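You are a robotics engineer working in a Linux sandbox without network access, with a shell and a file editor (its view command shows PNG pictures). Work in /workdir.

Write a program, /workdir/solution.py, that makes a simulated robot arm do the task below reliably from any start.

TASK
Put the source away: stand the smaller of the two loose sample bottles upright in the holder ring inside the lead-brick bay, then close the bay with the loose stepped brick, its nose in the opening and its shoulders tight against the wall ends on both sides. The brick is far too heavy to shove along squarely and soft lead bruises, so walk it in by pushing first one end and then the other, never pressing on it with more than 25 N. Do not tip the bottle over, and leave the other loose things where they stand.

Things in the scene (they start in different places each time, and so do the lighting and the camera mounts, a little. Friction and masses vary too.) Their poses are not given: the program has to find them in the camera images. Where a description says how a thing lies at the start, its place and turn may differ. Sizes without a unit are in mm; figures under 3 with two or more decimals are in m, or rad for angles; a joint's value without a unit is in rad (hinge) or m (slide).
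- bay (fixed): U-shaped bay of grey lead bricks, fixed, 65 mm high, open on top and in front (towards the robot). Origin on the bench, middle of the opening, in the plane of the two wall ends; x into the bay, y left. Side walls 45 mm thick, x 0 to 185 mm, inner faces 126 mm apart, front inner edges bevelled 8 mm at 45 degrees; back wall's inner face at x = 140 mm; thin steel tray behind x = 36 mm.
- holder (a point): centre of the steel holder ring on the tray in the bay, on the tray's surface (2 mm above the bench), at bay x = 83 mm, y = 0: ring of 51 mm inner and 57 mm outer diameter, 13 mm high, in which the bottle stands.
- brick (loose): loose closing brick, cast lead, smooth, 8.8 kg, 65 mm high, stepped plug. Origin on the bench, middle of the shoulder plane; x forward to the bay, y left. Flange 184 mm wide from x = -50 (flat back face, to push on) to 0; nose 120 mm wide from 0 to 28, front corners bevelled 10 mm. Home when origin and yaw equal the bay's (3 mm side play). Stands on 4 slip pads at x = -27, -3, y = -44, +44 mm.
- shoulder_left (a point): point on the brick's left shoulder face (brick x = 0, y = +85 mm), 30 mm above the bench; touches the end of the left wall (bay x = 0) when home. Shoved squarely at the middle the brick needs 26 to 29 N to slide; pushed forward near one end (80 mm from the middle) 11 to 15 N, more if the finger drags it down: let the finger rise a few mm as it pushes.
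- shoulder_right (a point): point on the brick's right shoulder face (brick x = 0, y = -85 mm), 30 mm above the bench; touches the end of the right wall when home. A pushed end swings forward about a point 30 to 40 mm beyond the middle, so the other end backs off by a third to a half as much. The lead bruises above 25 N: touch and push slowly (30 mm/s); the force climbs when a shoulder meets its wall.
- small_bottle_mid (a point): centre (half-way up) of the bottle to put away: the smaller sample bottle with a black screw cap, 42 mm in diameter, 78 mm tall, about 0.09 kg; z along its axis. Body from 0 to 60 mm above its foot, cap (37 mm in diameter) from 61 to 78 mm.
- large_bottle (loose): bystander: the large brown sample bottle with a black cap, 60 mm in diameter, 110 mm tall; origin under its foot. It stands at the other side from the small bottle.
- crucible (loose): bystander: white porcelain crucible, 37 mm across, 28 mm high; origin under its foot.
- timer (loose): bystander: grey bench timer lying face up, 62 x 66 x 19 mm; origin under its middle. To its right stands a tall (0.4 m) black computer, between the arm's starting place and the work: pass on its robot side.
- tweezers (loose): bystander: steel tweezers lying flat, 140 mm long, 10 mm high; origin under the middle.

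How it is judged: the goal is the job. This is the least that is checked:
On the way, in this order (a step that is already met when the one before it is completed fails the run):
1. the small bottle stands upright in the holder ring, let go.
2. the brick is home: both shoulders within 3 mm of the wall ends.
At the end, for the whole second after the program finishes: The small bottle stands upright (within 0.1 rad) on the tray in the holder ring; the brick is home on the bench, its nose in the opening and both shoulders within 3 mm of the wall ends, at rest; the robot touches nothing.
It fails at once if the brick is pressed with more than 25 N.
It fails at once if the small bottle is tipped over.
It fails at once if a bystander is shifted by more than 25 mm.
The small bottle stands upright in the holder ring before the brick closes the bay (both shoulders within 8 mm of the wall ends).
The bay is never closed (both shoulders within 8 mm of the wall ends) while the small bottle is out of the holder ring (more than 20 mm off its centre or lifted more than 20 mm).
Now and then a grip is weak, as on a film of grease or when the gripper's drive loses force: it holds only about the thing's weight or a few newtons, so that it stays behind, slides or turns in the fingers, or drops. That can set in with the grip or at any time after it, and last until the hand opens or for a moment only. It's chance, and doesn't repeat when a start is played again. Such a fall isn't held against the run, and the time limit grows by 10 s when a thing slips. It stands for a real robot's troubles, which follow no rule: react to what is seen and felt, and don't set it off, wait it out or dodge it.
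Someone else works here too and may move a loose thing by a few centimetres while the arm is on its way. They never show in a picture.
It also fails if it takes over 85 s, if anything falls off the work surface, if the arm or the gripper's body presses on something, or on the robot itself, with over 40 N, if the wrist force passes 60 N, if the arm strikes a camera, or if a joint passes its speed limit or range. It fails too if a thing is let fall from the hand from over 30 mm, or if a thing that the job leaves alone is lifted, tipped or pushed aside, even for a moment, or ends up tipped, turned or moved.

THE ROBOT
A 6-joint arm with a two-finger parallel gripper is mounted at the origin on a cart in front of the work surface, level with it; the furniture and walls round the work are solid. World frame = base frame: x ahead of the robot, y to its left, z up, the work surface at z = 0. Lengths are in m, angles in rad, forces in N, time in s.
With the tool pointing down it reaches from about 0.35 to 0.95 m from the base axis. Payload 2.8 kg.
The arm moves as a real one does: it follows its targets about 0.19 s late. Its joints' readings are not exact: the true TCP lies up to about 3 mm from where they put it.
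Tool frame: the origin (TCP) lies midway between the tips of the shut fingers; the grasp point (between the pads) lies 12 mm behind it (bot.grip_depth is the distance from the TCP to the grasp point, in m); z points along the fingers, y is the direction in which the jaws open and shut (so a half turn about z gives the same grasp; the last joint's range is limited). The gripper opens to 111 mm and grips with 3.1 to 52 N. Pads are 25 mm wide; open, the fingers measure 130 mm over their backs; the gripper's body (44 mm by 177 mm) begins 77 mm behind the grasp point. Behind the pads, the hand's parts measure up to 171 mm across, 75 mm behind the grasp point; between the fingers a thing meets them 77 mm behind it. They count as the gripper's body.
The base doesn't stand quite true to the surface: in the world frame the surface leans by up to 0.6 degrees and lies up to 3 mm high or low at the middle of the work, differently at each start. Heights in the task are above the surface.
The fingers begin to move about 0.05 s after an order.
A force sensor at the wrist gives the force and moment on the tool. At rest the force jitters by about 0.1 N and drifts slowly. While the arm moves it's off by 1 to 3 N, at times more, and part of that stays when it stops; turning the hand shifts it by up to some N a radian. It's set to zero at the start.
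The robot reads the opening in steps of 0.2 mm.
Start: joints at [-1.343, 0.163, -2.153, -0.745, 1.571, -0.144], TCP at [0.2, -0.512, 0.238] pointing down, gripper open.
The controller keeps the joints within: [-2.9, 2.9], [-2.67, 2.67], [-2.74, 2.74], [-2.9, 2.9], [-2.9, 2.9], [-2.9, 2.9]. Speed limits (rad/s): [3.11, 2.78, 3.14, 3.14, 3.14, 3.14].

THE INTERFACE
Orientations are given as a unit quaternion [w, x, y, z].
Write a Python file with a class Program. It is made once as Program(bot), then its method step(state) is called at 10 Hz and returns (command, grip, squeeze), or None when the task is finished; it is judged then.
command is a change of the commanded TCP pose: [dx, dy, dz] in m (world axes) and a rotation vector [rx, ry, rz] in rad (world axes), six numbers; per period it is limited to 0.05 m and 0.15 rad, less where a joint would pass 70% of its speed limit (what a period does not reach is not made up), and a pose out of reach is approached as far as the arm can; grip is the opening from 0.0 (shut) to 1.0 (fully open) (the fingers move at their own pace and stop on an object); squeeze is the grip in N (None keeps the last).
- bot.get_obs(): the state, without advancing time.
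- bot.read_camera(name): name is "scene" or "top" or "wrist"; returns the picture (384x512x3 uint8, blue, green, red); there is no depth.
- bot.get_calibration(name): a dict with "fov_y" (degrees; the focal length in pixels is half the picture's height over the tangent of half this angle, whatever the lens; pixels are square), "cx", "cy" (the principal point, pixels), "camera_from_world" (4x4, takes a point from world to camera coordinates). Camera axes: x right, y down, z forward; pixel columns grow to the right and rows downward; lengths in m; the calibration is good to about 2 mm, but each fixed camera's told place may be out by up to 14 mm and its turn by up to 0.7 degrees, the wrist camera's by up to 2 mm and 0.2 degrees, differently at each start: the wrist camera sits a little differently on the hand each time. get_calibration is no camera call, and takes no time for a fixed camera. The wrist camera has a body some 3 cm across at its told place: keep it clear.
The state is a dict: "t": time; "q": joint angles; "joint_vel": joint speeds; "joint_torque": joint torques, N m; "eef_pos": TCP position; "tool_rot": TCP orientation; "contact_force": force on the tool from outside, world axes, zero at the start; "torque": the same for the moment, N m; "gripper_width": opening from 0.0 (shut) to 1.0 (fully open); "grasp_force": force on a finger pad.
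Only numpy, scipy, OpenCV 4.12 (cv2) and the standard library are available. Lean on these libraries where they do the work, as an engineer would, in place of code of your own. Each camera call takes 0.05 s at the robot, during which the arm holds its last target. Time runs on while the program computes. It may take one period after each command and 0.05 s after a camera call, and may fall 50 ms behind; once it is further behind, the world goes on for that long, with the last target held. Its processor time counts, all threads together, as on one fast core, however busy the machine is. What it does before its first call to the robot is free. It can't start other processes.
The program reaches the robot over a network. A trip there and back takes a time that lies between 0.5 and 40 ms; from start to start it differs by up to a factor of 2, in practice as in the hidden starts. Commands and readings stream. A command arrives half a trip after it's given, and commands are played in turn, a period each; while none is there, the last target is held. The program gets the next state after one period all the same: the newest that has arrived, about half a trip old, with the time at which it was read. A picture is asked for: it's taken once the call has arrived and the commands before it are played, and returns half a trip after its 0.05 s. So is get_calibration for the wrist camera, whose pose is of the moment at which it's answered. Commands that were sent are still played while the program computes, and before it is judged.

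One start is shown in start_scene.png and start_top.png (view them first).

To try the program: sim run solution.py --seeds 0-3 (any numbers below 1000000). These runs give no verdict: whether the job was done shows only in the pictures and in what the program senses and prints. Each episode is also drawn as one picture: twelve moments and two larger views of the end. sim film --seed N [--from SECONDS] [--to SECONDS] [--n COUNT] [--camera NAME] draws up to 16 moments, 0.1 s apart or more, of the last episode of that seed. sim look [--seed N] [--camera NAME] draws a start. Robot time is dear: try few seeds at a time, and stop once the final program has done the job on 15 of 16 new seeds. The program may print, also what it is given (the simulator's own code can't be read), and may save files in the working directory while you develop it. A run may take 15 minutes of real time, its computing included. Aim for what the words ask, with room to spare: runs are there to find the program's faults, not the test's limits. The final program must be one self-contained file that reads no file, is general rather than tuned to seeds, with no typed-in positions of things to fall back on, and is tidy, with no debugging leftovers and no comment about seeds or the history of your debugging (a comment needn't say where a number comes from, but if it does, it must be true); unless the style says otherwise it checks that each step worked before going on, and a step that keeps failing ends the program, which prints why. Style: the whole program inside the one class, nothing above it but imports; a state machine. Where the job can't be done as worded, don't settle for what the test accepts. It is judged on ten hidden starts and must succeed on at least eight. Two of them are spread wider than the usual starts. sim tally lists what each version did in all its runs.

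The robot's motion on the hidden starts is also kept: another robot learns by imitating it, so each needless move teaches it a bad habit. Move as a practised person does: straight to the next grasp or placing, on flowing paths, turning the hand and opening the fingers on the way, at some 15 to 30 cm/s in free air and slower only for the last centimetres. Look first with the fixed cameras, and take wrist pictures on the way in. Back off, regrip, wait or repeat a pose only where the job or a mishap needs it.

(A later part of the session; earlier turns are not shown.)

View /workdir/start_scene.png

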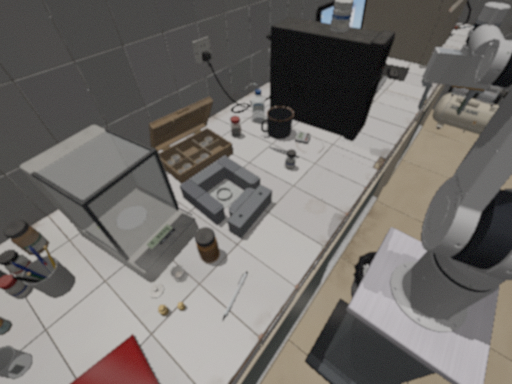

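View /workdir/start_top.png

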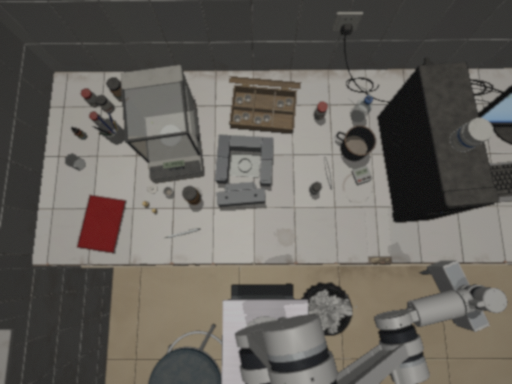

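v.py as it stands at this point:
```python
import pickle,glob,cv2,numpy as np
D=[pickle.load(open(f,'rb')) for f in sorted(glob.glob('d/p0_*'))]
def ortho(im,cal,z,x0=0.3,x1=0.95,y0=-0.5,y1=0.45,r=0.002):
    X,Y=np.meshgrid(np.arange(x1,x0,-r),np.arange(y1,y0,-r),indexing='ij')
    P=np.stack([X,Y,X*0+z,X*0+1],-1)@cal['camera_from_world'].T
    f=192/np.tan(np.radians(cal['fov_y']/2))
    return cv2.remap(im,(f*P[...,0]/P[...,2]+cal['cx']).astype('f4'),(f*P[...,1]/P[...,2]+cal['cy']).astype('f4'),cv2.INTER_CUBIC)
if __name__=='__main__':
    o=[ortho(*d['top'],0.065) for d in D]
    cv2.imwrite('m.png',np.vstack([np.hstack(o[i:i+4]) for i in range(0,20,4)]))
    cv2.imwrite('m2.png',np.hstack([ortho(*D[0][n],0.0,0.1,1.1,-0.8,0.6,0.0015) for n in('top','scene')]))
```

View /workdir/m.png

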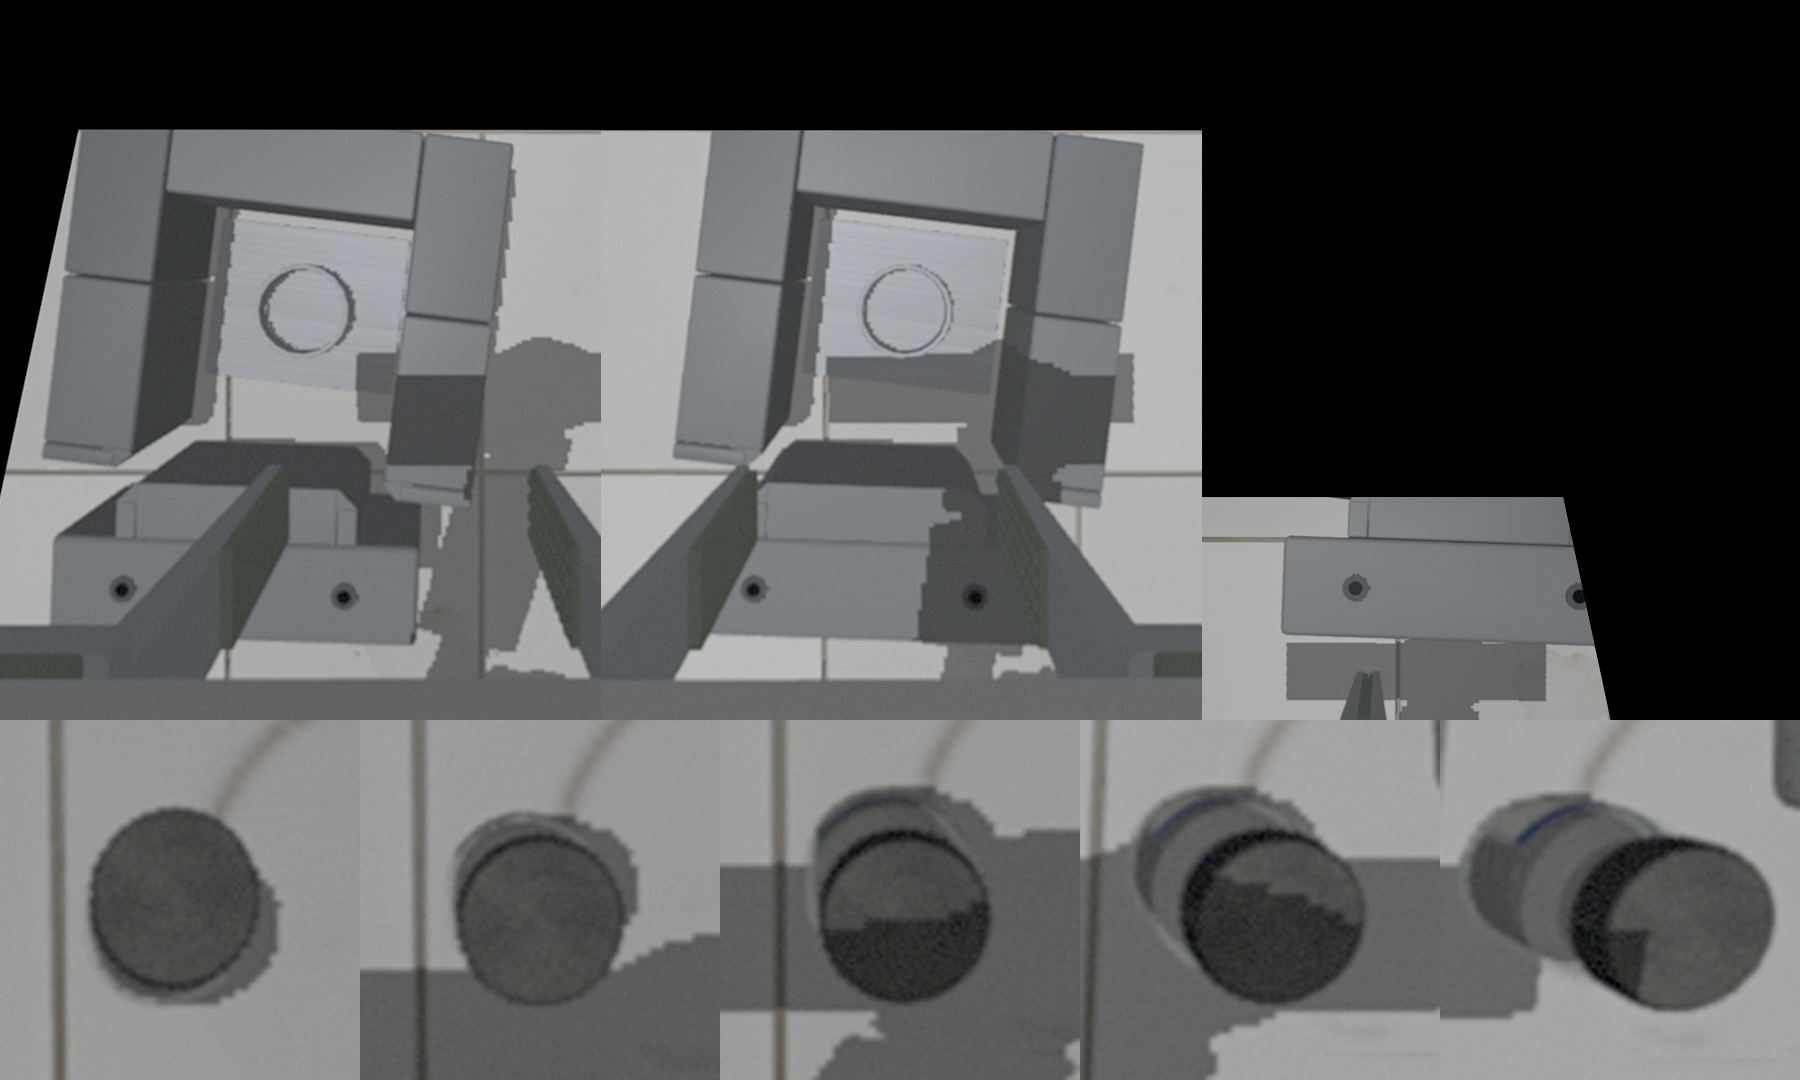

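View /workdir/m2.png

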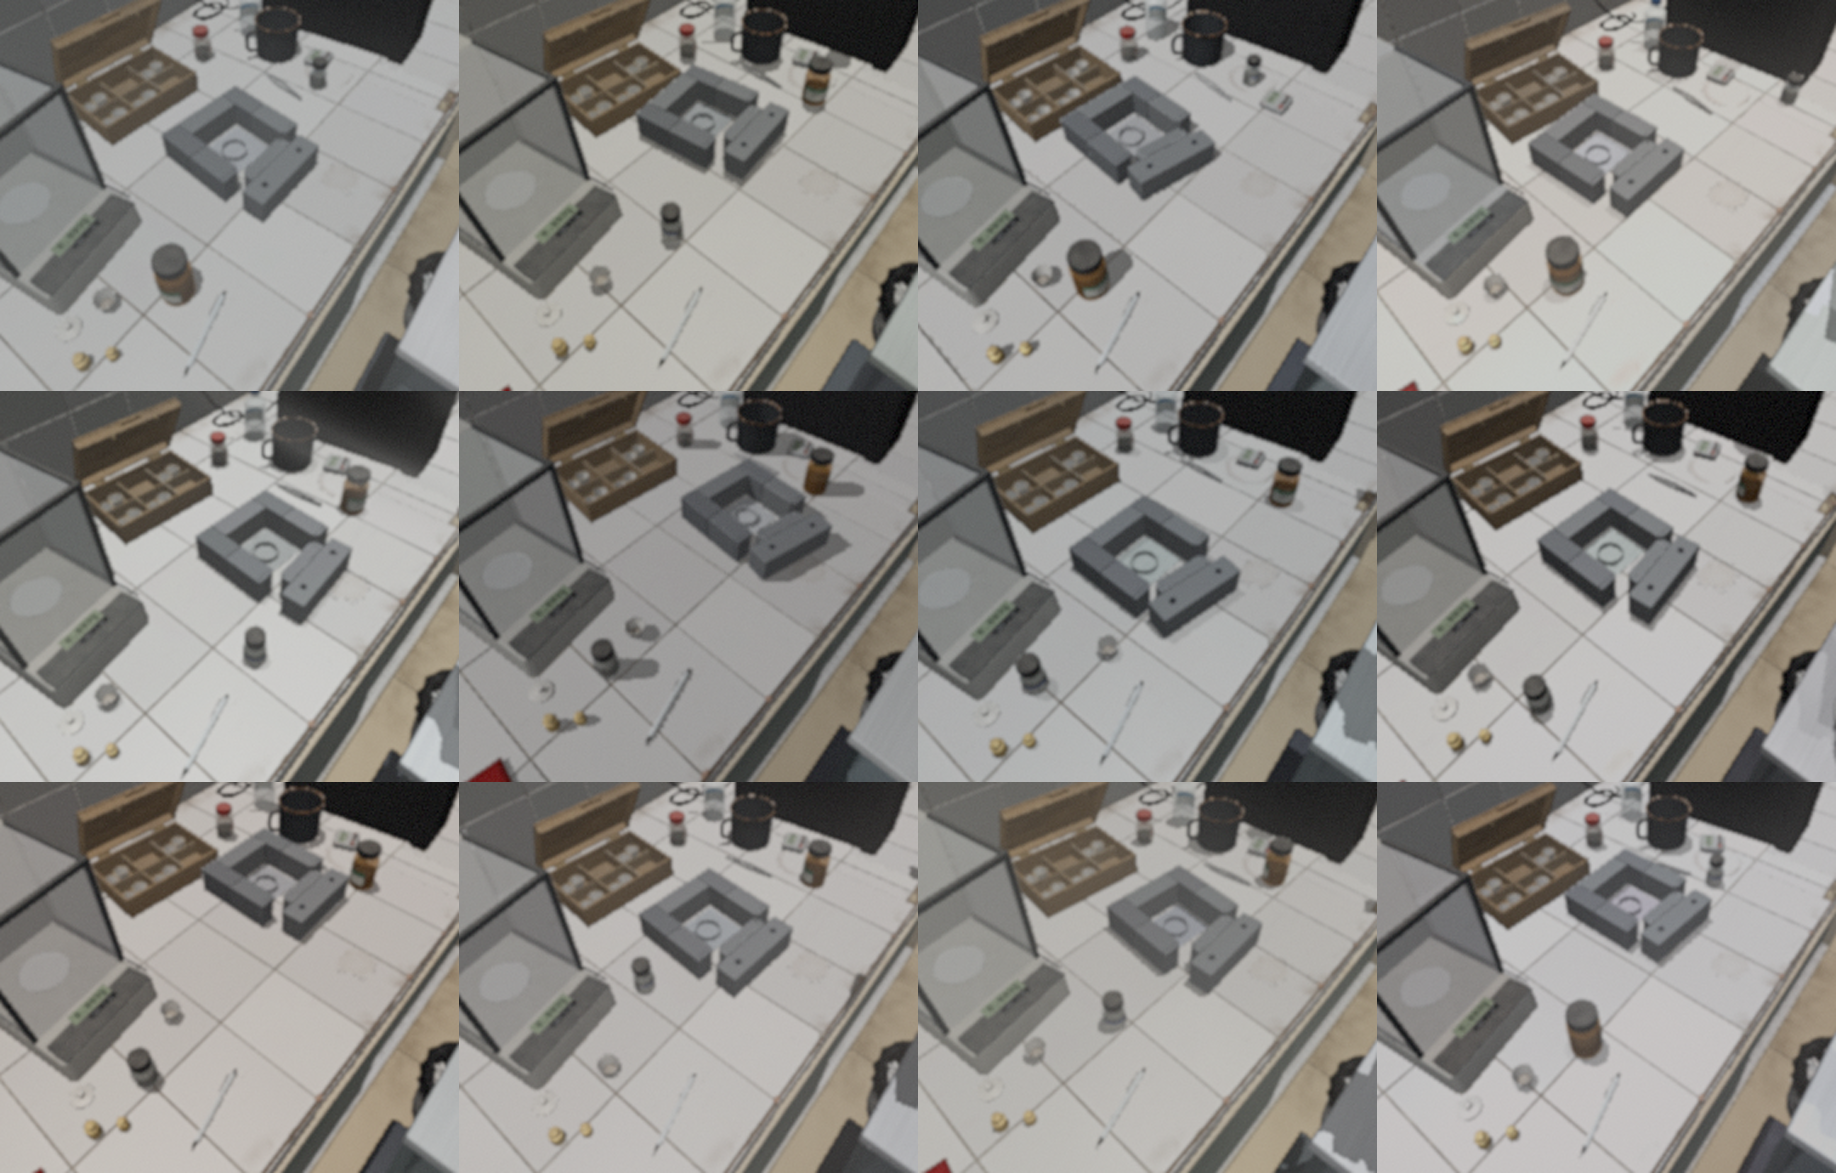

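```bash
cd /workdir; cat > vis.txt <<'E'
    # ------------------------------------------------------------------ geometry

    @staticmethod
    def turn(yaw):
        c, s = np.cos(yaw), np.sin(yaw)
        return np.array([[c, -s, 0.0], [s, c, 0.0], [0.0, 0.0, 1.0]])

    def to_world(self, pose, points):
        """A pose is (x, y, z, yaw)."""
        return np.asarray(points, float) @ self.turn(pose[3]).T + pose[:3]

    def to_local(self, pose, points):
        return (np.asarray(points, float) - pose[:3]) @ self.turn(pose[3])

    def outline(self, half):
        """Points and outward normals along the top edges of a mirror-symmetric lead part."""
        points, normals = [], []
        corners = np.array(half) / 1000
        for a, b in zip(corners[:-1], corners[1:]):
            length = np.linalg.norm(b - a)
            along = (b - a) / length
            for s in np.linspace(0.003, length - 0.003, max(2, int(length / 0.004))):
                x, y = a + s * along
                for side in (1, -1):
                    points.append([x, side * y, self.LEAD_HEIGHT])
                    normals.append([-along[1], side * along[0], 0.0])
        return np.array(points), np.array(normals)

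    @staticmethod
    def circle(count):
        angle = np.linspace(0, 2 * np.pi, count, endpoint=False)
        return np.c_[np.cos(angle), np.sin(angle), np.zeros(count)]

    def cap_outline(self, view, foot):
        """The cap's silhouette: its top rim on the far side, its lower rim on the near side."""
        normals = self.circle(48)
        points = normals * self.CAP_RADIUS
        near = np.sum((view["eye"] - foot - points) * normals, axis=1) > 0
        points[:, 2] = np.where(near, self.CAP_BOTTOM, self.BOTTLE_HEIGHT)
        return points, normals

    # ------------------------------------------------------------------ pictures

    @staticmethod
    def make_view(picture, lens, camera_from_world):
        grey = cv2.cvtColor(picture.astype(np.float32), cv2.COLOR_BGR2GRAY)
        return {"colour": picture,
                "log": np.log(cv2.GaussianBlur(grey, (0, 0), 0.7) + 8),
                "clear": np.pad(np.ones(np.subtract(grey.shape, 8), np.uint8), 4),
                "f": grey.shape[0] / 2 / np.tan(np.radians(lens["fov_y"]) / 2),
                "centre": np.array([lens["cx"], lens["cy"]]),
                "pose": camera_from_world,
                "eye": np.linalg.inv(camera_from_world)[:3, 3]}

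    @staticmethod
    def project(view, points):
        p = points @ view["pose"][:3, :3].T + view["pose"][:3, 3]
        return view["f"] * p[..., :2] / np.maximum(p[..., 2:], 1e-3) + view["centre"]

    def sample(self, view, points, layer="log"):
        """A picture's values at a 2-D array of world points."""
        uv = self.project(view, points).astype(np.float32)
        if layer == "clear":
            return cv2.remap(view[layer], uv, None, cv2.INTER_NEAREST) > 0
        return cv2.remap(view[layer], uv, None, cv2.INTER_LINEAR, borderMode=cv2.BORDER_REPLICATE)

    def hide(self, view, points):
        """Mark the convex hull of some world points as blocking the view."""
        hull = cv2.convexHull(np.round(self.project(view, points)).astype(np.int32))
        cv2.fillConvexPoly(view["clear"], hull, 0)

    @staticmethod
    def grid(corner, shape, cell):
        i, j = np.indices(shape)
        return np.dstack([i * cell, j * cell, np.zeros(shape)]) + corner

    def search(self, view, model, pose, reach, yaws, cell, dark):
        """Best match of an outline within reach of a pose, as (pose, score).

        dark: the thing is darker than all round it; otherwise an edge may go either way."""
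        points, normals = model
        n = int(reach / cell)
        height = pose[2] + points[:, 2].max()
        half = int(np.linalg.norm(points[:, :2], axis=1).max() / cell) + n + 20
        corner = np.r_[pose[:2] - half * cell, height]
        plane = self.grid(corner, (2 * half + 1,) * 2, cell)
        flat = cv2.GaussianBlur(self.sample(view, plane), (0, 0), 1.0)
        gx, gy = np.gradient(flat)
        size = np.hypot(gx, gy) + 1e-6
        strength = size / (size + 0.02) * self.sample(view, plane, "clear")
        order = 1 if dark else 2
        field = (strength * ((gx + 1j * gy) / size) ** order).astype(np.complex64)
        windows = np.lib.stride_tricks.sliding_window_view(field, (2 * n + 1,) * 2)
        best = (pose, -1.0)
        for yaw in pose[3] + np.asarray(yaws):
            rays = self.to_world(np.r_[pose[:3], yaw], points) - view["eye"]
            on_plane = view["eye"] + rays * (height - view["eye"][2]) / rays[:, 2:]
            i, j = np.clip(np.round((on_plane - corner)[:, :2] / cell).astype(int) - n,
                           0, len(windows) - 1).T
            wanted = ((normals[:, 0] + 1j * normals[:, 1]) * np.exp(1j * yaw)) ** order
            score = np.tensordot(wanted.conj().astype(np.complex64), windows[i, j], 1).real / len(i)
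            at = np.unravel_index(score.argmax(), score.shape)
            if score[at] > best[1]:
                best = (np.r_[pose[:2] + (np.array(at) - n) * cell, pose[2], yaw], score[at])
        return best

    def refine(self, view, model, pose, prior, spread, dark, spans=(0.004, 0.002, 0.0012)):
        """Fit an outline to the nearest edges: (pose, points in sight, share of them on an edge).

        The fit is drawn towards the pose prior, whose standard deviations are spread."""
        points, normals = model
        for span in spans:
            offsets = np.linspace(-span - 0.001, span + 0.001, 2 * round(span / 0.00025) + 9)
            at, out = self.to_world(pose, points), normals @ self.turn(pose[3]).T
            lines = at[:, None] + offsets[:, None] * out[:, None]
            sight = self.sample(view, lines, "clear").all(axis=1)
            along = 0.0007 * np.cross(out, [0, 0, 1])[:, None]
            profile = sum(self.sample(view, lines + k * along) for k in (-1, 0, 1)) / 3
            slope = ndimage.gaussian_filter1d(profile, 1.5, axis=1, order=1) * 4
            slope = slope if dark else np.abs(slope)
            peak = (slope > np.roll(slope, 1, 1)) & (slope >= np.roll(slope, -1, 1))
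            merit = np.where(peak & (np.abs(offsets) <= span), slope, 0)
            pick = (merit * np.exp(-(offsets / span) ** 2)).argmax(axis=1)
            found = sight & (merit[np.arange(len(pick)), pick] > 0.035)
            if found.sum() < 12:
                return prior, sight.sum(), 0.0
            rays = (at + offsets[pick, None] * out)[found] - view["eye"]

            def misses(q):
                p = self.to_world(q, points[found])
                edge = view["eye"] + rays * (p[:, 2:] - view["eye"][2]) / rays[:, 2:]
                return np.sum((edge - p) * out[found], axis=1)

            scale = span / 3
            fit = optimize.least_squares(
                lambda u: np.r_[np.arcsinh(misses(prior + u * spread) / scale) * scale / 0.0015, u],
                (pose - prior) / spread, method="lm", max_nfev=30, xtol=1e-3, ftol=1e-3)
            pose = prior + fit.x * spread
        return pose, sight.sum(), np.sum(np.abs(misses(pose)) < 0.001) / sight.sum()

    def survey(self, view):
        """Find the bay, the brick, likely bottles and the tall things in the top picture."""
        cell = 0.004
        ahead = np.array([0.6, 0.0, 0.0, 0.0])
        points, normals = self.bay_model
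        self.bay, bay_score = self.search(view, (points[::3], normals[::3]), ahead, 0.24,
                                          np.arange(-0.5, 0.51, 0.05), cell, True)
        self.bay, bay_score = self.search(view, self.bay_model, self.bay, 0.012,
                                          np.arange(-0.04, 0.041, 0.02), cell / 2, True)
        before = np.r_[self.to_world(self.bay, [-0.05, 0, 0]), self.bay[3]]
        self.brick, brick_score = self.search(view, self.brick_model, before, 0.05,
                                              np.arange(-0.45, 0.46, 0.03), cell * 0.75, True)

        plane = self.grid([0.25, -0.8, 0.0], (175, 400), cell)
        local = self.to_local(self.bay, plane)
        lead = (np.abs(local[..., 0] - 0.045) < 0.17) & (np.abs(local[..., 1]) < 0.125)
        brightness = self.sample(view, plane)
        bench = np.percentile(brightness[np.abs(local[..., 1]) < 0.45], 70)
        disc = cv2.getStructuringElement(cv2.MORPH_ELLIPSE, (25, 25))
        bulky = cv2.morphologyEx(((brightness < bench - 0.45) & ~lead).astype(np.uint8), cv2.MORPH_OPEN, disc,
                                 borderValue=0)
        self.tall = plane[(bulky > cv2.erode(bulky, None))][:, :2]

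        plane[..., 2] = self.BOTTLE_HEIGHT
        shade = bench - self.sample(view, plane)
        colour = cv2.blur(self.sample(view, plane, "colour").astype(np.float32), (5, 5))
        tint = np.ptp(colour, axis=2) / (colour.max(axis=2) + 10)
        radius = np.hypot(*np.mgrid[-8:9, -8:9]) * cell
        inside = ndimage.percentile_filter(shade, 25, footprint=radius < 0.014)
        around = ndimage.percentile_filter(shade, 60, footprint=np.abs(radius - 0.028) < 0.002)
        score = inside - np.maximum(around, 0) - 2 * np.maximum(tint - 0.15, 0)
        reach = np.linalg.norm(plane[..., :2], axis=2)
        score[(reach < 0.33) | (reach > 0.85) | (np.abs(local[..., 1]) > 0.6)] = 0
        peaks = (score == ndimage.maximum_filter(score, 15)) & (score > 0.15)
        ranked = np.argsort(-score[peaks])[:3]
        self.candidates = [np.r_[p[:2], 0.0] for p in plane[peaks][ranked]]
        return bay_score, brick_score, score[peaks][ranked]
E
cat > head0.txt <<'E'
import cv2
import numpy as np
from scipy import ndimage, optimize
class Program:
    LEAD_HEIGHT=0.065; CAP_RADIUS=0.0185; CAP_BOTTOM=0.061; BOTTLE_HEIGHT=0.078
    def __init__(self):
        self.bay_model=self.outline([(140,0),(140,63),(8,63),(0,71),(0,108),(185,108),(185,0)])
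        self.brick_model=self.outline([(-50,0),(-50,92),(0,92),(0,60),(18,60),(28,50),(28,0)])
E
cat head0.txt vis.txt > vt.py; cat > t1.py <<'E'
from vt import *; from v import D
import time
np.set_printoptions(precision=3,suppress=True,linewidth=160)
p=Program(); o=[]
for d in D:
    v=p.make_view(d['top'][0],d['top'][1],d['top'][1]['camera_from_world'])
    t=time.time(); r=p.survey(v); t=time.time()-t
    print(p.bay,p.to_local(p.bay,p.brick[:3])[:2],round(p.brick[3]-p.bay[3],2),np.array(r[:2]),r[2],p.candidates[0][:2],round(t,2))
    im=cv2.resize(v['colour'],None,fx=2,fy=2)
    def dr(P,c):
        for u in p.project(v,P): cv2.circle(im,tuple(int(x) for x in u*2+.5),1,c,-1)
    dr(p.to_world(p.bay,p.bay_model[0])[::2],(0,255,0));dr(p.to_world(p.brick,p.brick_model[0])[::2],(255,0,0));dr(np.c_[p.tall,p.tall[:,0]*0],(0,255,255))
    for k,c in enumerate(p.candidates): dr(c+[0,0,.078]+p.circle(30)*.02,(0,0,255) if k==0 else (255,0,255))
    o.append(cv2.resize(im[150:550,200:860],None,fx=.72,fy=.72,interpolation=cv2.INTER_AREA))
cv2.imwrite('m.png',np.vstack([np.hstack(o[i:i+4]) for i in range(0,20,4)]))
L,P=__import__('pickle').load(open('d/p1.pkl','rb'))
d=D[0];p.survey(p.make_view(d['top'][0],d['top'][1],d['top'][1]['camera_from_world']))
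np.set_printoptions(precision=4)
for k in (8,9,10,11,12):
    v=p.make_view(P[k][1],P[k][2],P[k][2]['camera_from_world'])
    for m,q in((p.bay_model,p.bay),(p.brick_model,p.brick)):
        t=time.time();a,s=p.search(v,m,q,0.035,[-.04,-.02,0,.02,.04],0.0015,False);t1=time.time()
        print(k,a,s,p.refine(v,m,a,a,np.array([.01,.01,.004,.05]),False),round(t1-t,3),round(time.time()-t1,3))
for k in (2,3,4,6,7,8):
    v=p.make_view(P[k][1],P[k][2],P[k][2]['camera_from_world']);q=np.r_[p.candidates[0],0];m=p.cap_outline(v,q[:3])
    a,s=p.search(v,m,q,0.06,[0],0.001,True);print(k,a,s,p.refine(v,p.cap_outline(v,a[:3]),a,a,np.array([.01,.01,.004,1e-4]),True))
E
python3 t1.py
```

View /workdir/m.png

```text
[ 0.518 -0.004  0.    -0.13 ] [-0.024  0.006] 0.09 [0.534 0.693] [0.804 0.716 0.662] [ 0.694 -0.328] 0.2
[ 0.58  -0.002  0.     0.04 ] [-0.032 -0.001] -0.15 [0.595 0.696] [0.886 0.752 0.699] [ 0.686 -0.34 ] 0.16
[ 0.57  -0.038  0.     0.1  ] [-0.029 -0.002] -0.0 [0.545 0.68 ] [0.802 0.802 0.707] [ 0.67  -0.308] 0.16
[ 0.592 -0.03   0.    -0.12 ] [-0.036  0.008] -0.12 [0.434 0.647] [0.686 0.607 0.531] [ 0.702 -0.324] 0.15
[ 0.588  0.02   0.    -0.13 ] [-0.019 -0.002] -0.09 [0.506 0.683] [1.08  1.08  0.976] [ 0.682 -0.312] 0.15
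[ 0.578 -0.042  0.    -0.05 ] [-0.029 -0.005] -0.18 [0.543 0.667] [1.042 0.932 0.766] [ 0.69  -0.312] 0.15
[ 0.562 -0.088  0.    -0.01 ] [-0.026  0.   ] -0.03 [0.496 0.531] [0.536 0.502 0.485] [ 0.734 -0.416] 0.15
[0.566 0.016 0.    0.05 ] [-0.026 -0.001] -0.03 [0.541 0.666] [0.976 0.906 0.78 ] [ 0.682 -0.34 ] 0.15
[ 0.484 -0.034  0.    -0.05 ] [-0.029  0.004] 0.09 [0.59  0.681] [0.982 0.905 0.764] [ 0.69  -0.328] 0.15
[ 0.588 -0.042  0.     0.05 ] [-0.005  0.004] 0.12 [0.549 0.55 ] [0.903 0.894 0.664] [ 0.746 -0.404] 0.15
[ 0.508 -0.018  0.    -0.09 ] [-0.026 -0.004] 0.12 [0.585 0.65 ] [0.761 0.707 0.672] [ 0.686 -0.316] 0.15
[ 0.538 -0.01   0.    -0.09 ] [-0.028 -0.007] -0.12 [0.603 0.69 ] [0.945 0.898 0.881] [ 0.682 -0.324] 0.15
[ 0.468 -0.098  0.    -0.1  ] [-0.029  0.005] -0.12 [0.507 0.569] [0.738 0.628 0.581] [ 0.674 -0.324] 0.15
[ 0.594 -0.02   0.     0.1  ] [-0.023  0.   ] 0.06 [0.57  0.621] [0.919 0.742 0.67 ] [ 0.698 -0.3  ] 0.15
[ 0.504  0.062  0.    -0.07 ] [-0.032  0.004] -0.18 [0.549 0.609] [0.561 0.54  0.526] [0.566 0.364] 0.15
[ 0.496 -0.024  0.    -0.1  ] [-0.025 -0.007] -0.06 [0.448 0.516] [0.59  0.565 0.555] [ 0.678 -0.336] 0.15
[ 0.486  0.016  0.    -0.03 ] [-0.029 -0.005] 0.09 [0.53 0.62] [0.932 0.864 0.725] [ 0.702 -0.32 ] 0.15
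[ 0.56  -0.124  0.    -0.03 ] [-0.029 -0.002] 0.03 [0.539 0.626] [0.58  0.565 0.534] [ 0.706 -0.396] 0.15
[ 0.52  -0.006  0.    -0.1  ] [-0.023  0.003] 0.03 [0.605 0.726] [0.843 0.828 0.706] [ 0.682 -0.324] 0.15
[ 0.584 -0.026  0.    -0.1  ] [-0.029 -0.001] 0.03 [0.596 0.695] [0.99  0.889 0.53 ] [ 0.706 -0.296] 0.15
8 [ 0.5195  0.014   0.     -0.13  ] 0.33152762 (array([ 0.5184,  0.0147, -0.0025, -0.1186]), np.int64(117), np.float64(0.9230769230769231)) 0.02 0.013
8 [ 0.4699 -0.02    0.     -0.    ] 0.32661334 (array([ 0.4702, -0.0207, -0.0006, -0.0017]), np.int64(121), np.float64(0.49586776859504134)) 0.008 0.009
9 [ 0.518   0.0125  0.     -0.13  ] 0.6348865 (array([ 0.5183,  0.012 ,  0.0002, -0.1197]), np.int64(198), np.float64(0.9040404040404041)) 0.021 0.013
9 [ 0.4909  0.022   0.     -0.06  ] 0.5767764 (array([ 0.4891,  0.0225, -0.0013, -0.0328]), np.int64(124), np.float64(0.7741935483870968)) 0.008 0.01
10 [ 0.518   0.0065  0.     -0.13  ] 0.6425064 (array([ 0.5183,  0.0059, -0.0007, -0.1197]), np.int64(208), np.float64(0.9230769230769231)) 0.022 0.013
10 [ 0.4894  0.016   0.     -0.02  ] 0.5421613 (array([ 0.4885,  0.0159, -0.0025, -0.0334]), np.int64(124), np.float64(0.7096774193548387)) 0.01 0.013
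11 [ 0.518 -0.001  0.    -0.13 ] 0.64315987 (array([ 0.5184, -0.0023, -0.0008, -0.1198]), np.int64(208), np.float64(0.9375)) 0.027 0.013
11 [ 0.4909  0.0055  0.     -0.02  ] 0.5944009 (array([ 0.4875,  0.0063, -0.0039, -0.034 ]), np.int64(124), np.float64(0.717741935483871)) 0.008 0.009
12 [ 0.4835 -0.0025  0.     -0.09  ] 0.03723222 (array([ 0.4849, -0.004 ,  0.    , -0.0802]), np.int64(18), np.float64(0.6111111111111112)) 0.018 0.012
12 [ 0.4909  0.007   0.     -0.02  ] 0.3837493 (array([ 0.4898,  0.0075, -0.0008, -0.0313]), np.int64(63), np.float64(0.9523809523809523)) 0.008 0.008
2 [ 0.644 -0.376  0.     0.   ] 0.2274753 (array([ 0.644, -0.376,  0.   ,  0.   ]), np.int64(10), 0.0)
3 [ 0.69  -0.349  0.     0.   ] 0.28436956 (array([ 0.69 , -0.349,  0.   ,  0.   ]), np.int64(13), 0.0)
4 [ 0.687 -0.378  0.     0.   ] 0.31818268 (array([ 0.6868, -0.3775,  0.0002, -0.    ]), np.int64(27), np.float64(0.5925925925925926))
6 [ 0.688 -0.33   0.     0.   ] 0.31915975 (array([ 0.6896, -0.3313,  0.    , -0.    ]), np.int64(23), np.float64(0.6086956521739131))
7 [ 0.644 -0.36   0.     0.   ] 0.32502037 (array([ 0.6452, -0.3586,  0.0001, -0.    ]), np.int64(48), np.float64(0.25))
8 [ 0.689 -0.306  0.     0.   ] 0.292353 (array([ 0.6915, -0.3054,  0.0001,  0.    ]), np.int64(18), np.float64(0.5555555555555556))
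```

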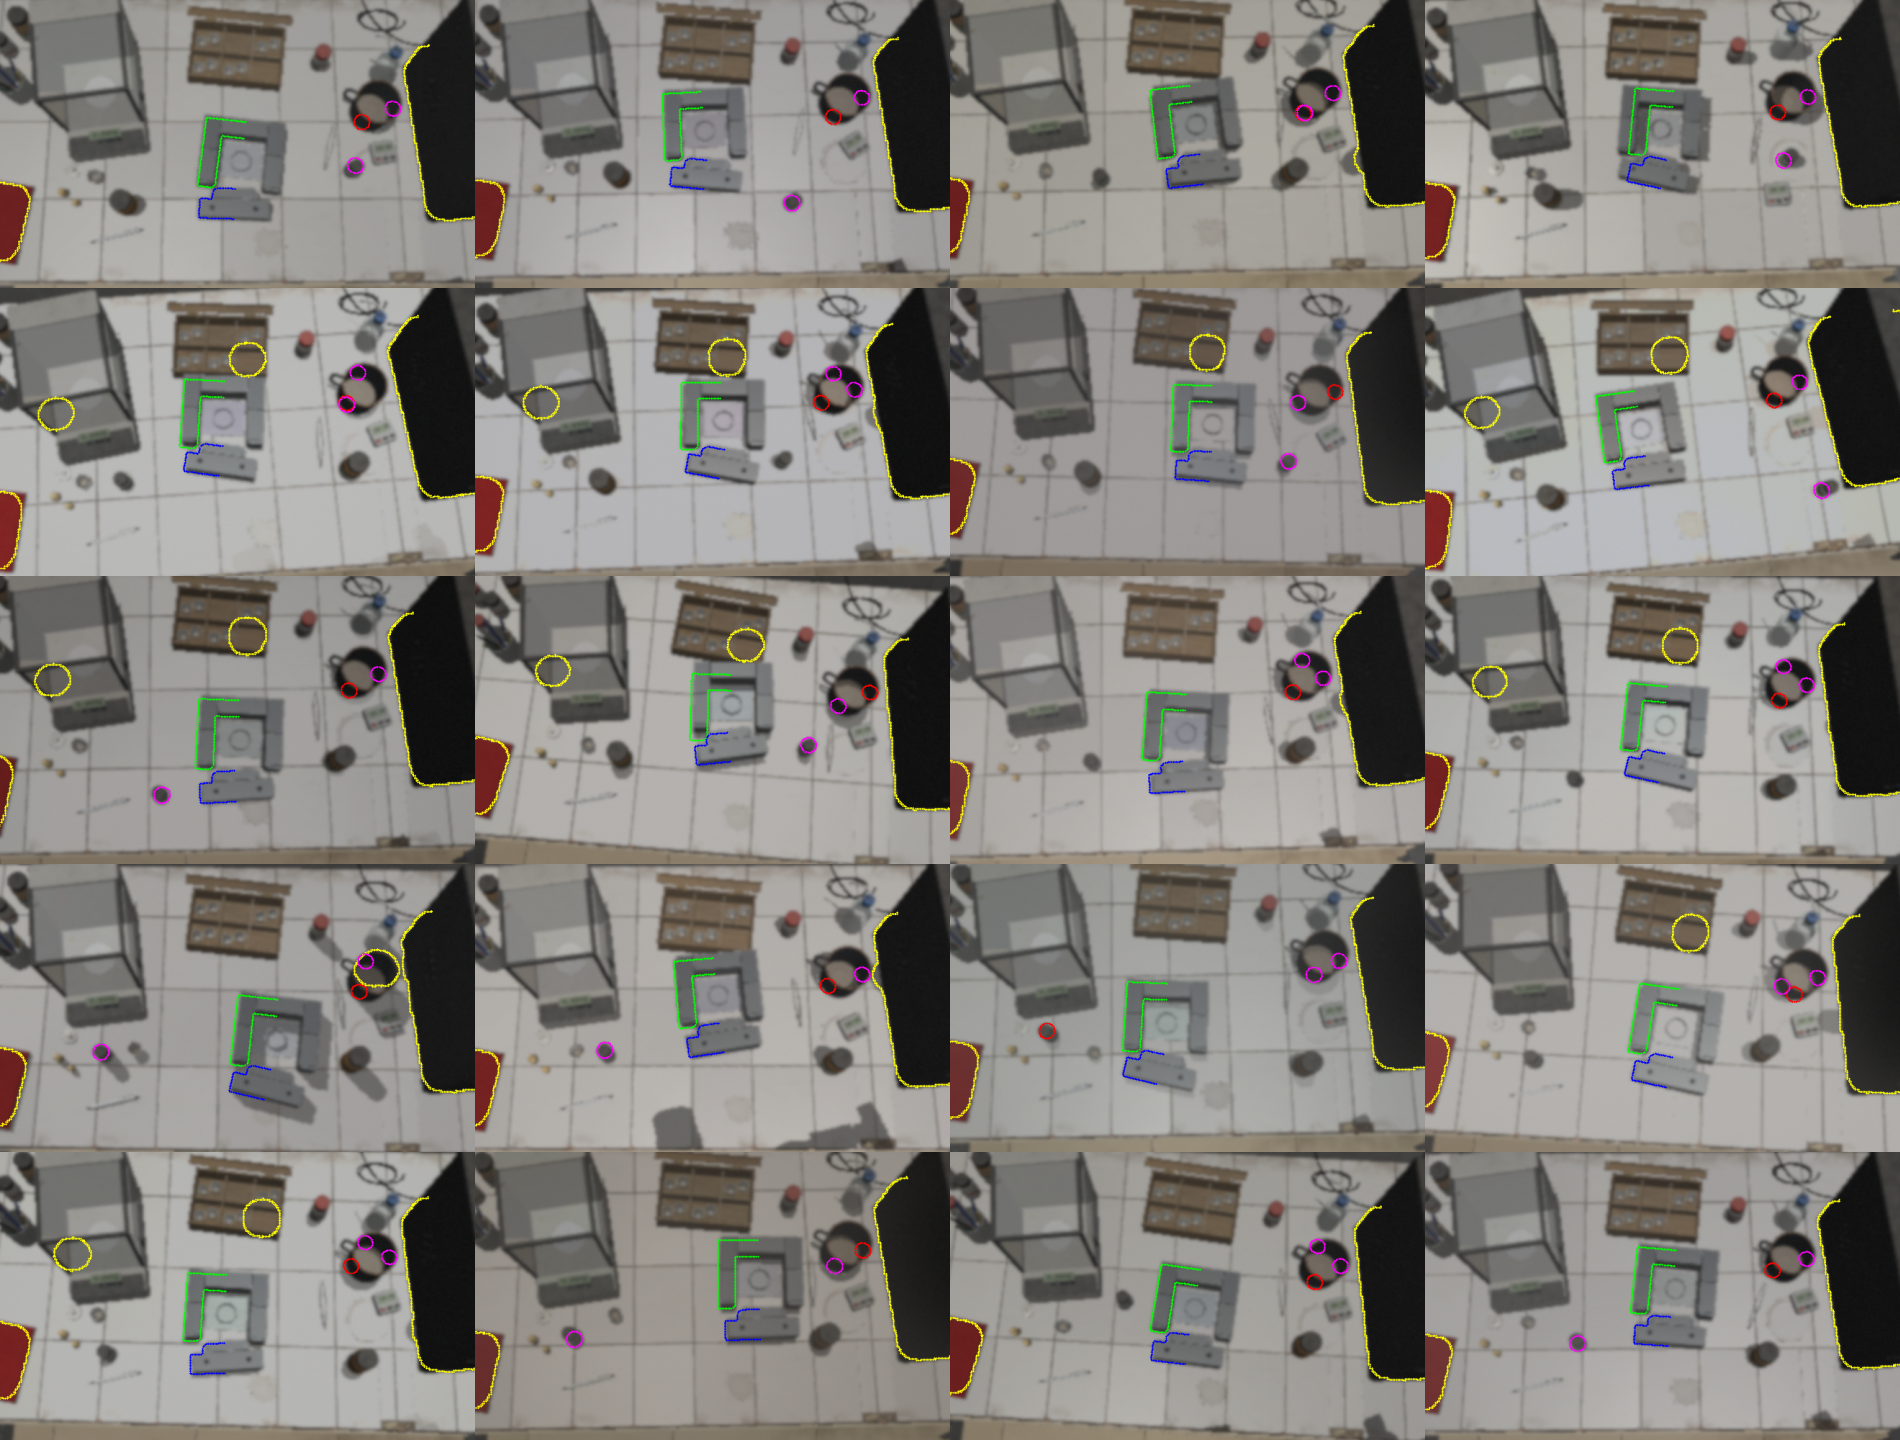

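```bash
cd /workdir; python3 - <<'E'
s=open('vis.txt').read()
a=s.index("        disc = cv2.getS"); b=s.index("        plane[..., 2] = self.BOTTLE")
s=s[:a]+'''        covered = ndimage.binary_closing((brightness < bench - 0.25) & ~lead, iterations=3)
        bulky = ndimage.binary_opening(covered, np.ones((3, 3)), iterations=12)
        self.tall = plane[bulky & ~ndimage.binary_erosion(bulky)][:, :2]

'''+s[b:]
a=s.index("        radius = np.hypot(*np.mgrid"); b=s.index("        reach = np.linalg.norm(plane")
s=s[:a]+'''        radius = np.hypot(*np.mgrid[-10:11, -10:11]) * cell
        inside = ndimage.percentile_filter(shade, 25, footprint=radius < 0.014)
        beside = ndimage.percentile_filter(shade, 55, footprint=np.abs(radius - 0.027) < 0.002)
        around = ndimage.percentile_filter(shade, 80, footprint=np.abs(radius - 0.038) < 0.002)
        score = (np.minimum(inside, 0.9) - np.maximum(np.maximum(beside, around), 0)
                 - 2 * np.maximum(tint - 0.15, 0))
'''+s[b:]
open('vis.txt','w').write(s)
E
cat head0.txt vis.txt > vt.py; sed -i 's/\[::2\]/[::3]/g' t1.py; python3 t1.py | grep -v '^[0-9]* \[.*9[0-9]*))$'
```

View /workdir/m.png

```text
[ 0.518 -0.004  0.    -0.13 ] [-0.024  0.006] 0.09 [0.534 0.693] [0.649 0.28  0.253] [ 0.578 -0.304] 0.28
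[ 0.58  -0.002  0.     0.04 ] [-0.032 -0.001] -0.15 [0.595 0.696] [0.722 0.5   0.389] [ 0.458 -0.216] 0.2
[ 0.57  -0.038  0.     0.1  ] [-0.029 -0.002] -0.0 [0.545 0.68 ] [0.614 0.335 0.325] [0.518 0.216] 0.2
[ 0.592 -0.03   0.    -0.12 ] [-0.036  0.008] -0.12 [0.434 0.647] [0.532 0.293 0.293] [ 0.574 -0.336] 0.2
[ 0.588  0.02   0.    -0.13 ] [-0.019 -0.002] -0.09 [0.506 0.683] [0.735 0.354 0.354] [0.518 0.268] 0.21
[ 0.578 -0.042  0.    -0.05 ] [-0.029 -0.005] -0.18 [0.543 0.667] [0.728 0.347 0.295] [ 0.534 -0.192] 0.2
[ 0.562 -0.088  0.    -0.01 ] [-0.026  0.   ] -0.03 [0.496 0.531] [0.517 0.351 0.339] [ 0.53  -0.276] 0.2
[0.566 0.016 0.    0.05 ] [-0.026 -0.001] -0.03 [0.541 0.666] [0.769 0.308 0.303] [ 0.43  -0.428] 0.2
[ 0.484 -0.034  0.    -0.05 ] [-0.029  0.004] 0.09 [0.59  0.681] [0.756 0.332 0.321] [0.422 0.156] 0.21
[ 0.588 -0.042  0.     0.05 ] [-0.005  0.004] 0.12 [0.549 0.55 ] [0.656 0.421 0.394] [ 0.574 -0.232] 0.2
[ 0.508 -0.018  0.    -0.09 ] [-0.026 -0.004] 0.12 [0.585 0.65 ] [0.536 0.399 0.299] [0.518 0.224] 0.2
[ 0.538 -0.01   0.    -0.09 ] [-0.028 -0.007] -0.12 [0.603 0.69 ] [0.721 0.308 0.277] [0.462 0.212] 0.2
[ 0.468 -0.098  0.    -0.1  ] [-0.029  0.005] -0.12 [0.507 0.569] [0.575 0.366 0.268] [0.502 0.332] 0.2
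[ 0.594 -0.02   0.     0.1  ] [-0.023  0.   ] 0.06 [0.57  0.621] [0.668 0.27  0.246] [0.522 0.276] 0.2
[ 0.504  0.062  0.    -0.07 ] [-0.032  0.004] -0.18 [0.549 0.609] [0.535 0.416 0.356] [0.554 0.352] 0.2
[ 0.496 -0.024  0.    -0.1  ] [-0.025 -0.007] -0.06 [0.448 0.516] [0.534 0.321 0.296] [0.47  0.316] 0.2
[ 0.486  0.016  0.    -0.03 ] [-0.029 -0.005] 0.09 [0.53 0.62] [0.64  0.462 0.322] [0.446 0.312] 0.21
[ 0.56  -0.124  0.    -0.03 ] [-0.029 -0.002] 0.03 [0.539 0.626] [0.535 0.396 0.334] [0.49  0.348] 0.2
[ 0.52  -0.006  0.    -0.1  ] [-0.023  0.003] 0.03 [0.605 0.726] [0.67  0.352 0.279] [0.602 0.172] 0.2
[ 0.584 -0.026  0.    -0.1  ] [-0.029 -0.001] 0.03 [0.596 0.695] [0.524 0.441 0.341] [0.51  0.216] 0.2
8 [ 0.5195  0.014   0.     -0.13  ] 0.33152762 (array([ 0.5184,  0.0147, -0.0025, -0.1186]), np.int64(117), np.float64(0.9230769230769231)) 0.02 0.013
8 [ 0.4699 -0.02    0.     -0.    ] 0.32661334 (array([ 0.4702, -0.0207, -0.0006, -0.0017]), np.int64(121), np.float64(0.49586776859504134)) 0.009 0.009
9 [ 0.518   0.0125  0.     -0.13  ] 0.6348865 (array([ 0.5183,  0.012 ,  0.0002, -0.1197]), np.int64(198), np.float64(0.9040404040404041)) 0.019 0.013
9 [ 0.4909  0.022   0.     -0.06  ] 0.5767764 (array([ 0.4891,  0.0225, -0.0013, -0.0328]), np.int64(124), np.float64(0.7741935483870968)) 0.008 0.011
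10 [ 0.518   0.0065  0.     -0.13  ] 0.6425064 (array([ 0.5183,  0.0059, -0.0007, -0.1197]), np.int64(208), np.float64(0.9230769230769231)) 0.022 0.013
10 [ 0.4894  0.016   0.     -0.02  ] 0.5421613 (array([ 0.4885,  0.0159, -0.0025, -0.0334]), np.int64(124), np.float64(0.7096774193548387)) 0.008 0.008
11 [ 0.518 -0.001  0.    -0.13 ] 0.64315987 (array([ 0.5184, -0.0023, -0.0008, -0.1198]), np.int64(208), np.float64(0.9375)) 0.02 0.013
11 [ 0.4909  0.0055  0.     -0.02  ] 0.5944009 (array([ 0.4875,  0.0063, -0.0039, -0.034 ]), np.int64(124), np.float64(0.717741935483871)) 0.009 0.009
12 [ 0.4835 -0.0025  0.     -0.09  ] 0.03723222 (array([ 0.4849, -0.004 ,  0.    , -0.0802]), np.int64(18), np.float64(0.6111111111111112)) 0.02 0.012
12 [ 0.4909  0.007   0.     -0.02  ] 0.3837493 (array([ 0.4898,  0.0075, -0.0008, -0.0313]), np.int64(63), np.float64(0.9523809523809523)) 0.008 0.009
2 [ 0.583 -0.307  0.     0.   ] 0.90960306 (array([ 0.5834, -0.3075, -0.0031, -0.    ]), np.int64(48), np.float64(0.8333333333333334))
6 [ 0.571 -0.3    0.     0.   ] 0.9013135 (array([ 0.571 , -0.3002, -0.0038,  0.    ]), np.int64(48), np.float64(0.6041666666666666))
8 [ 0.572 -0.292  0.     0.   ] 0.90321356 (array([ 0.5712, -0.2947, -0.0053, -0.    ]), np.int64(48), np.float64(0.5416666666666666))
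```

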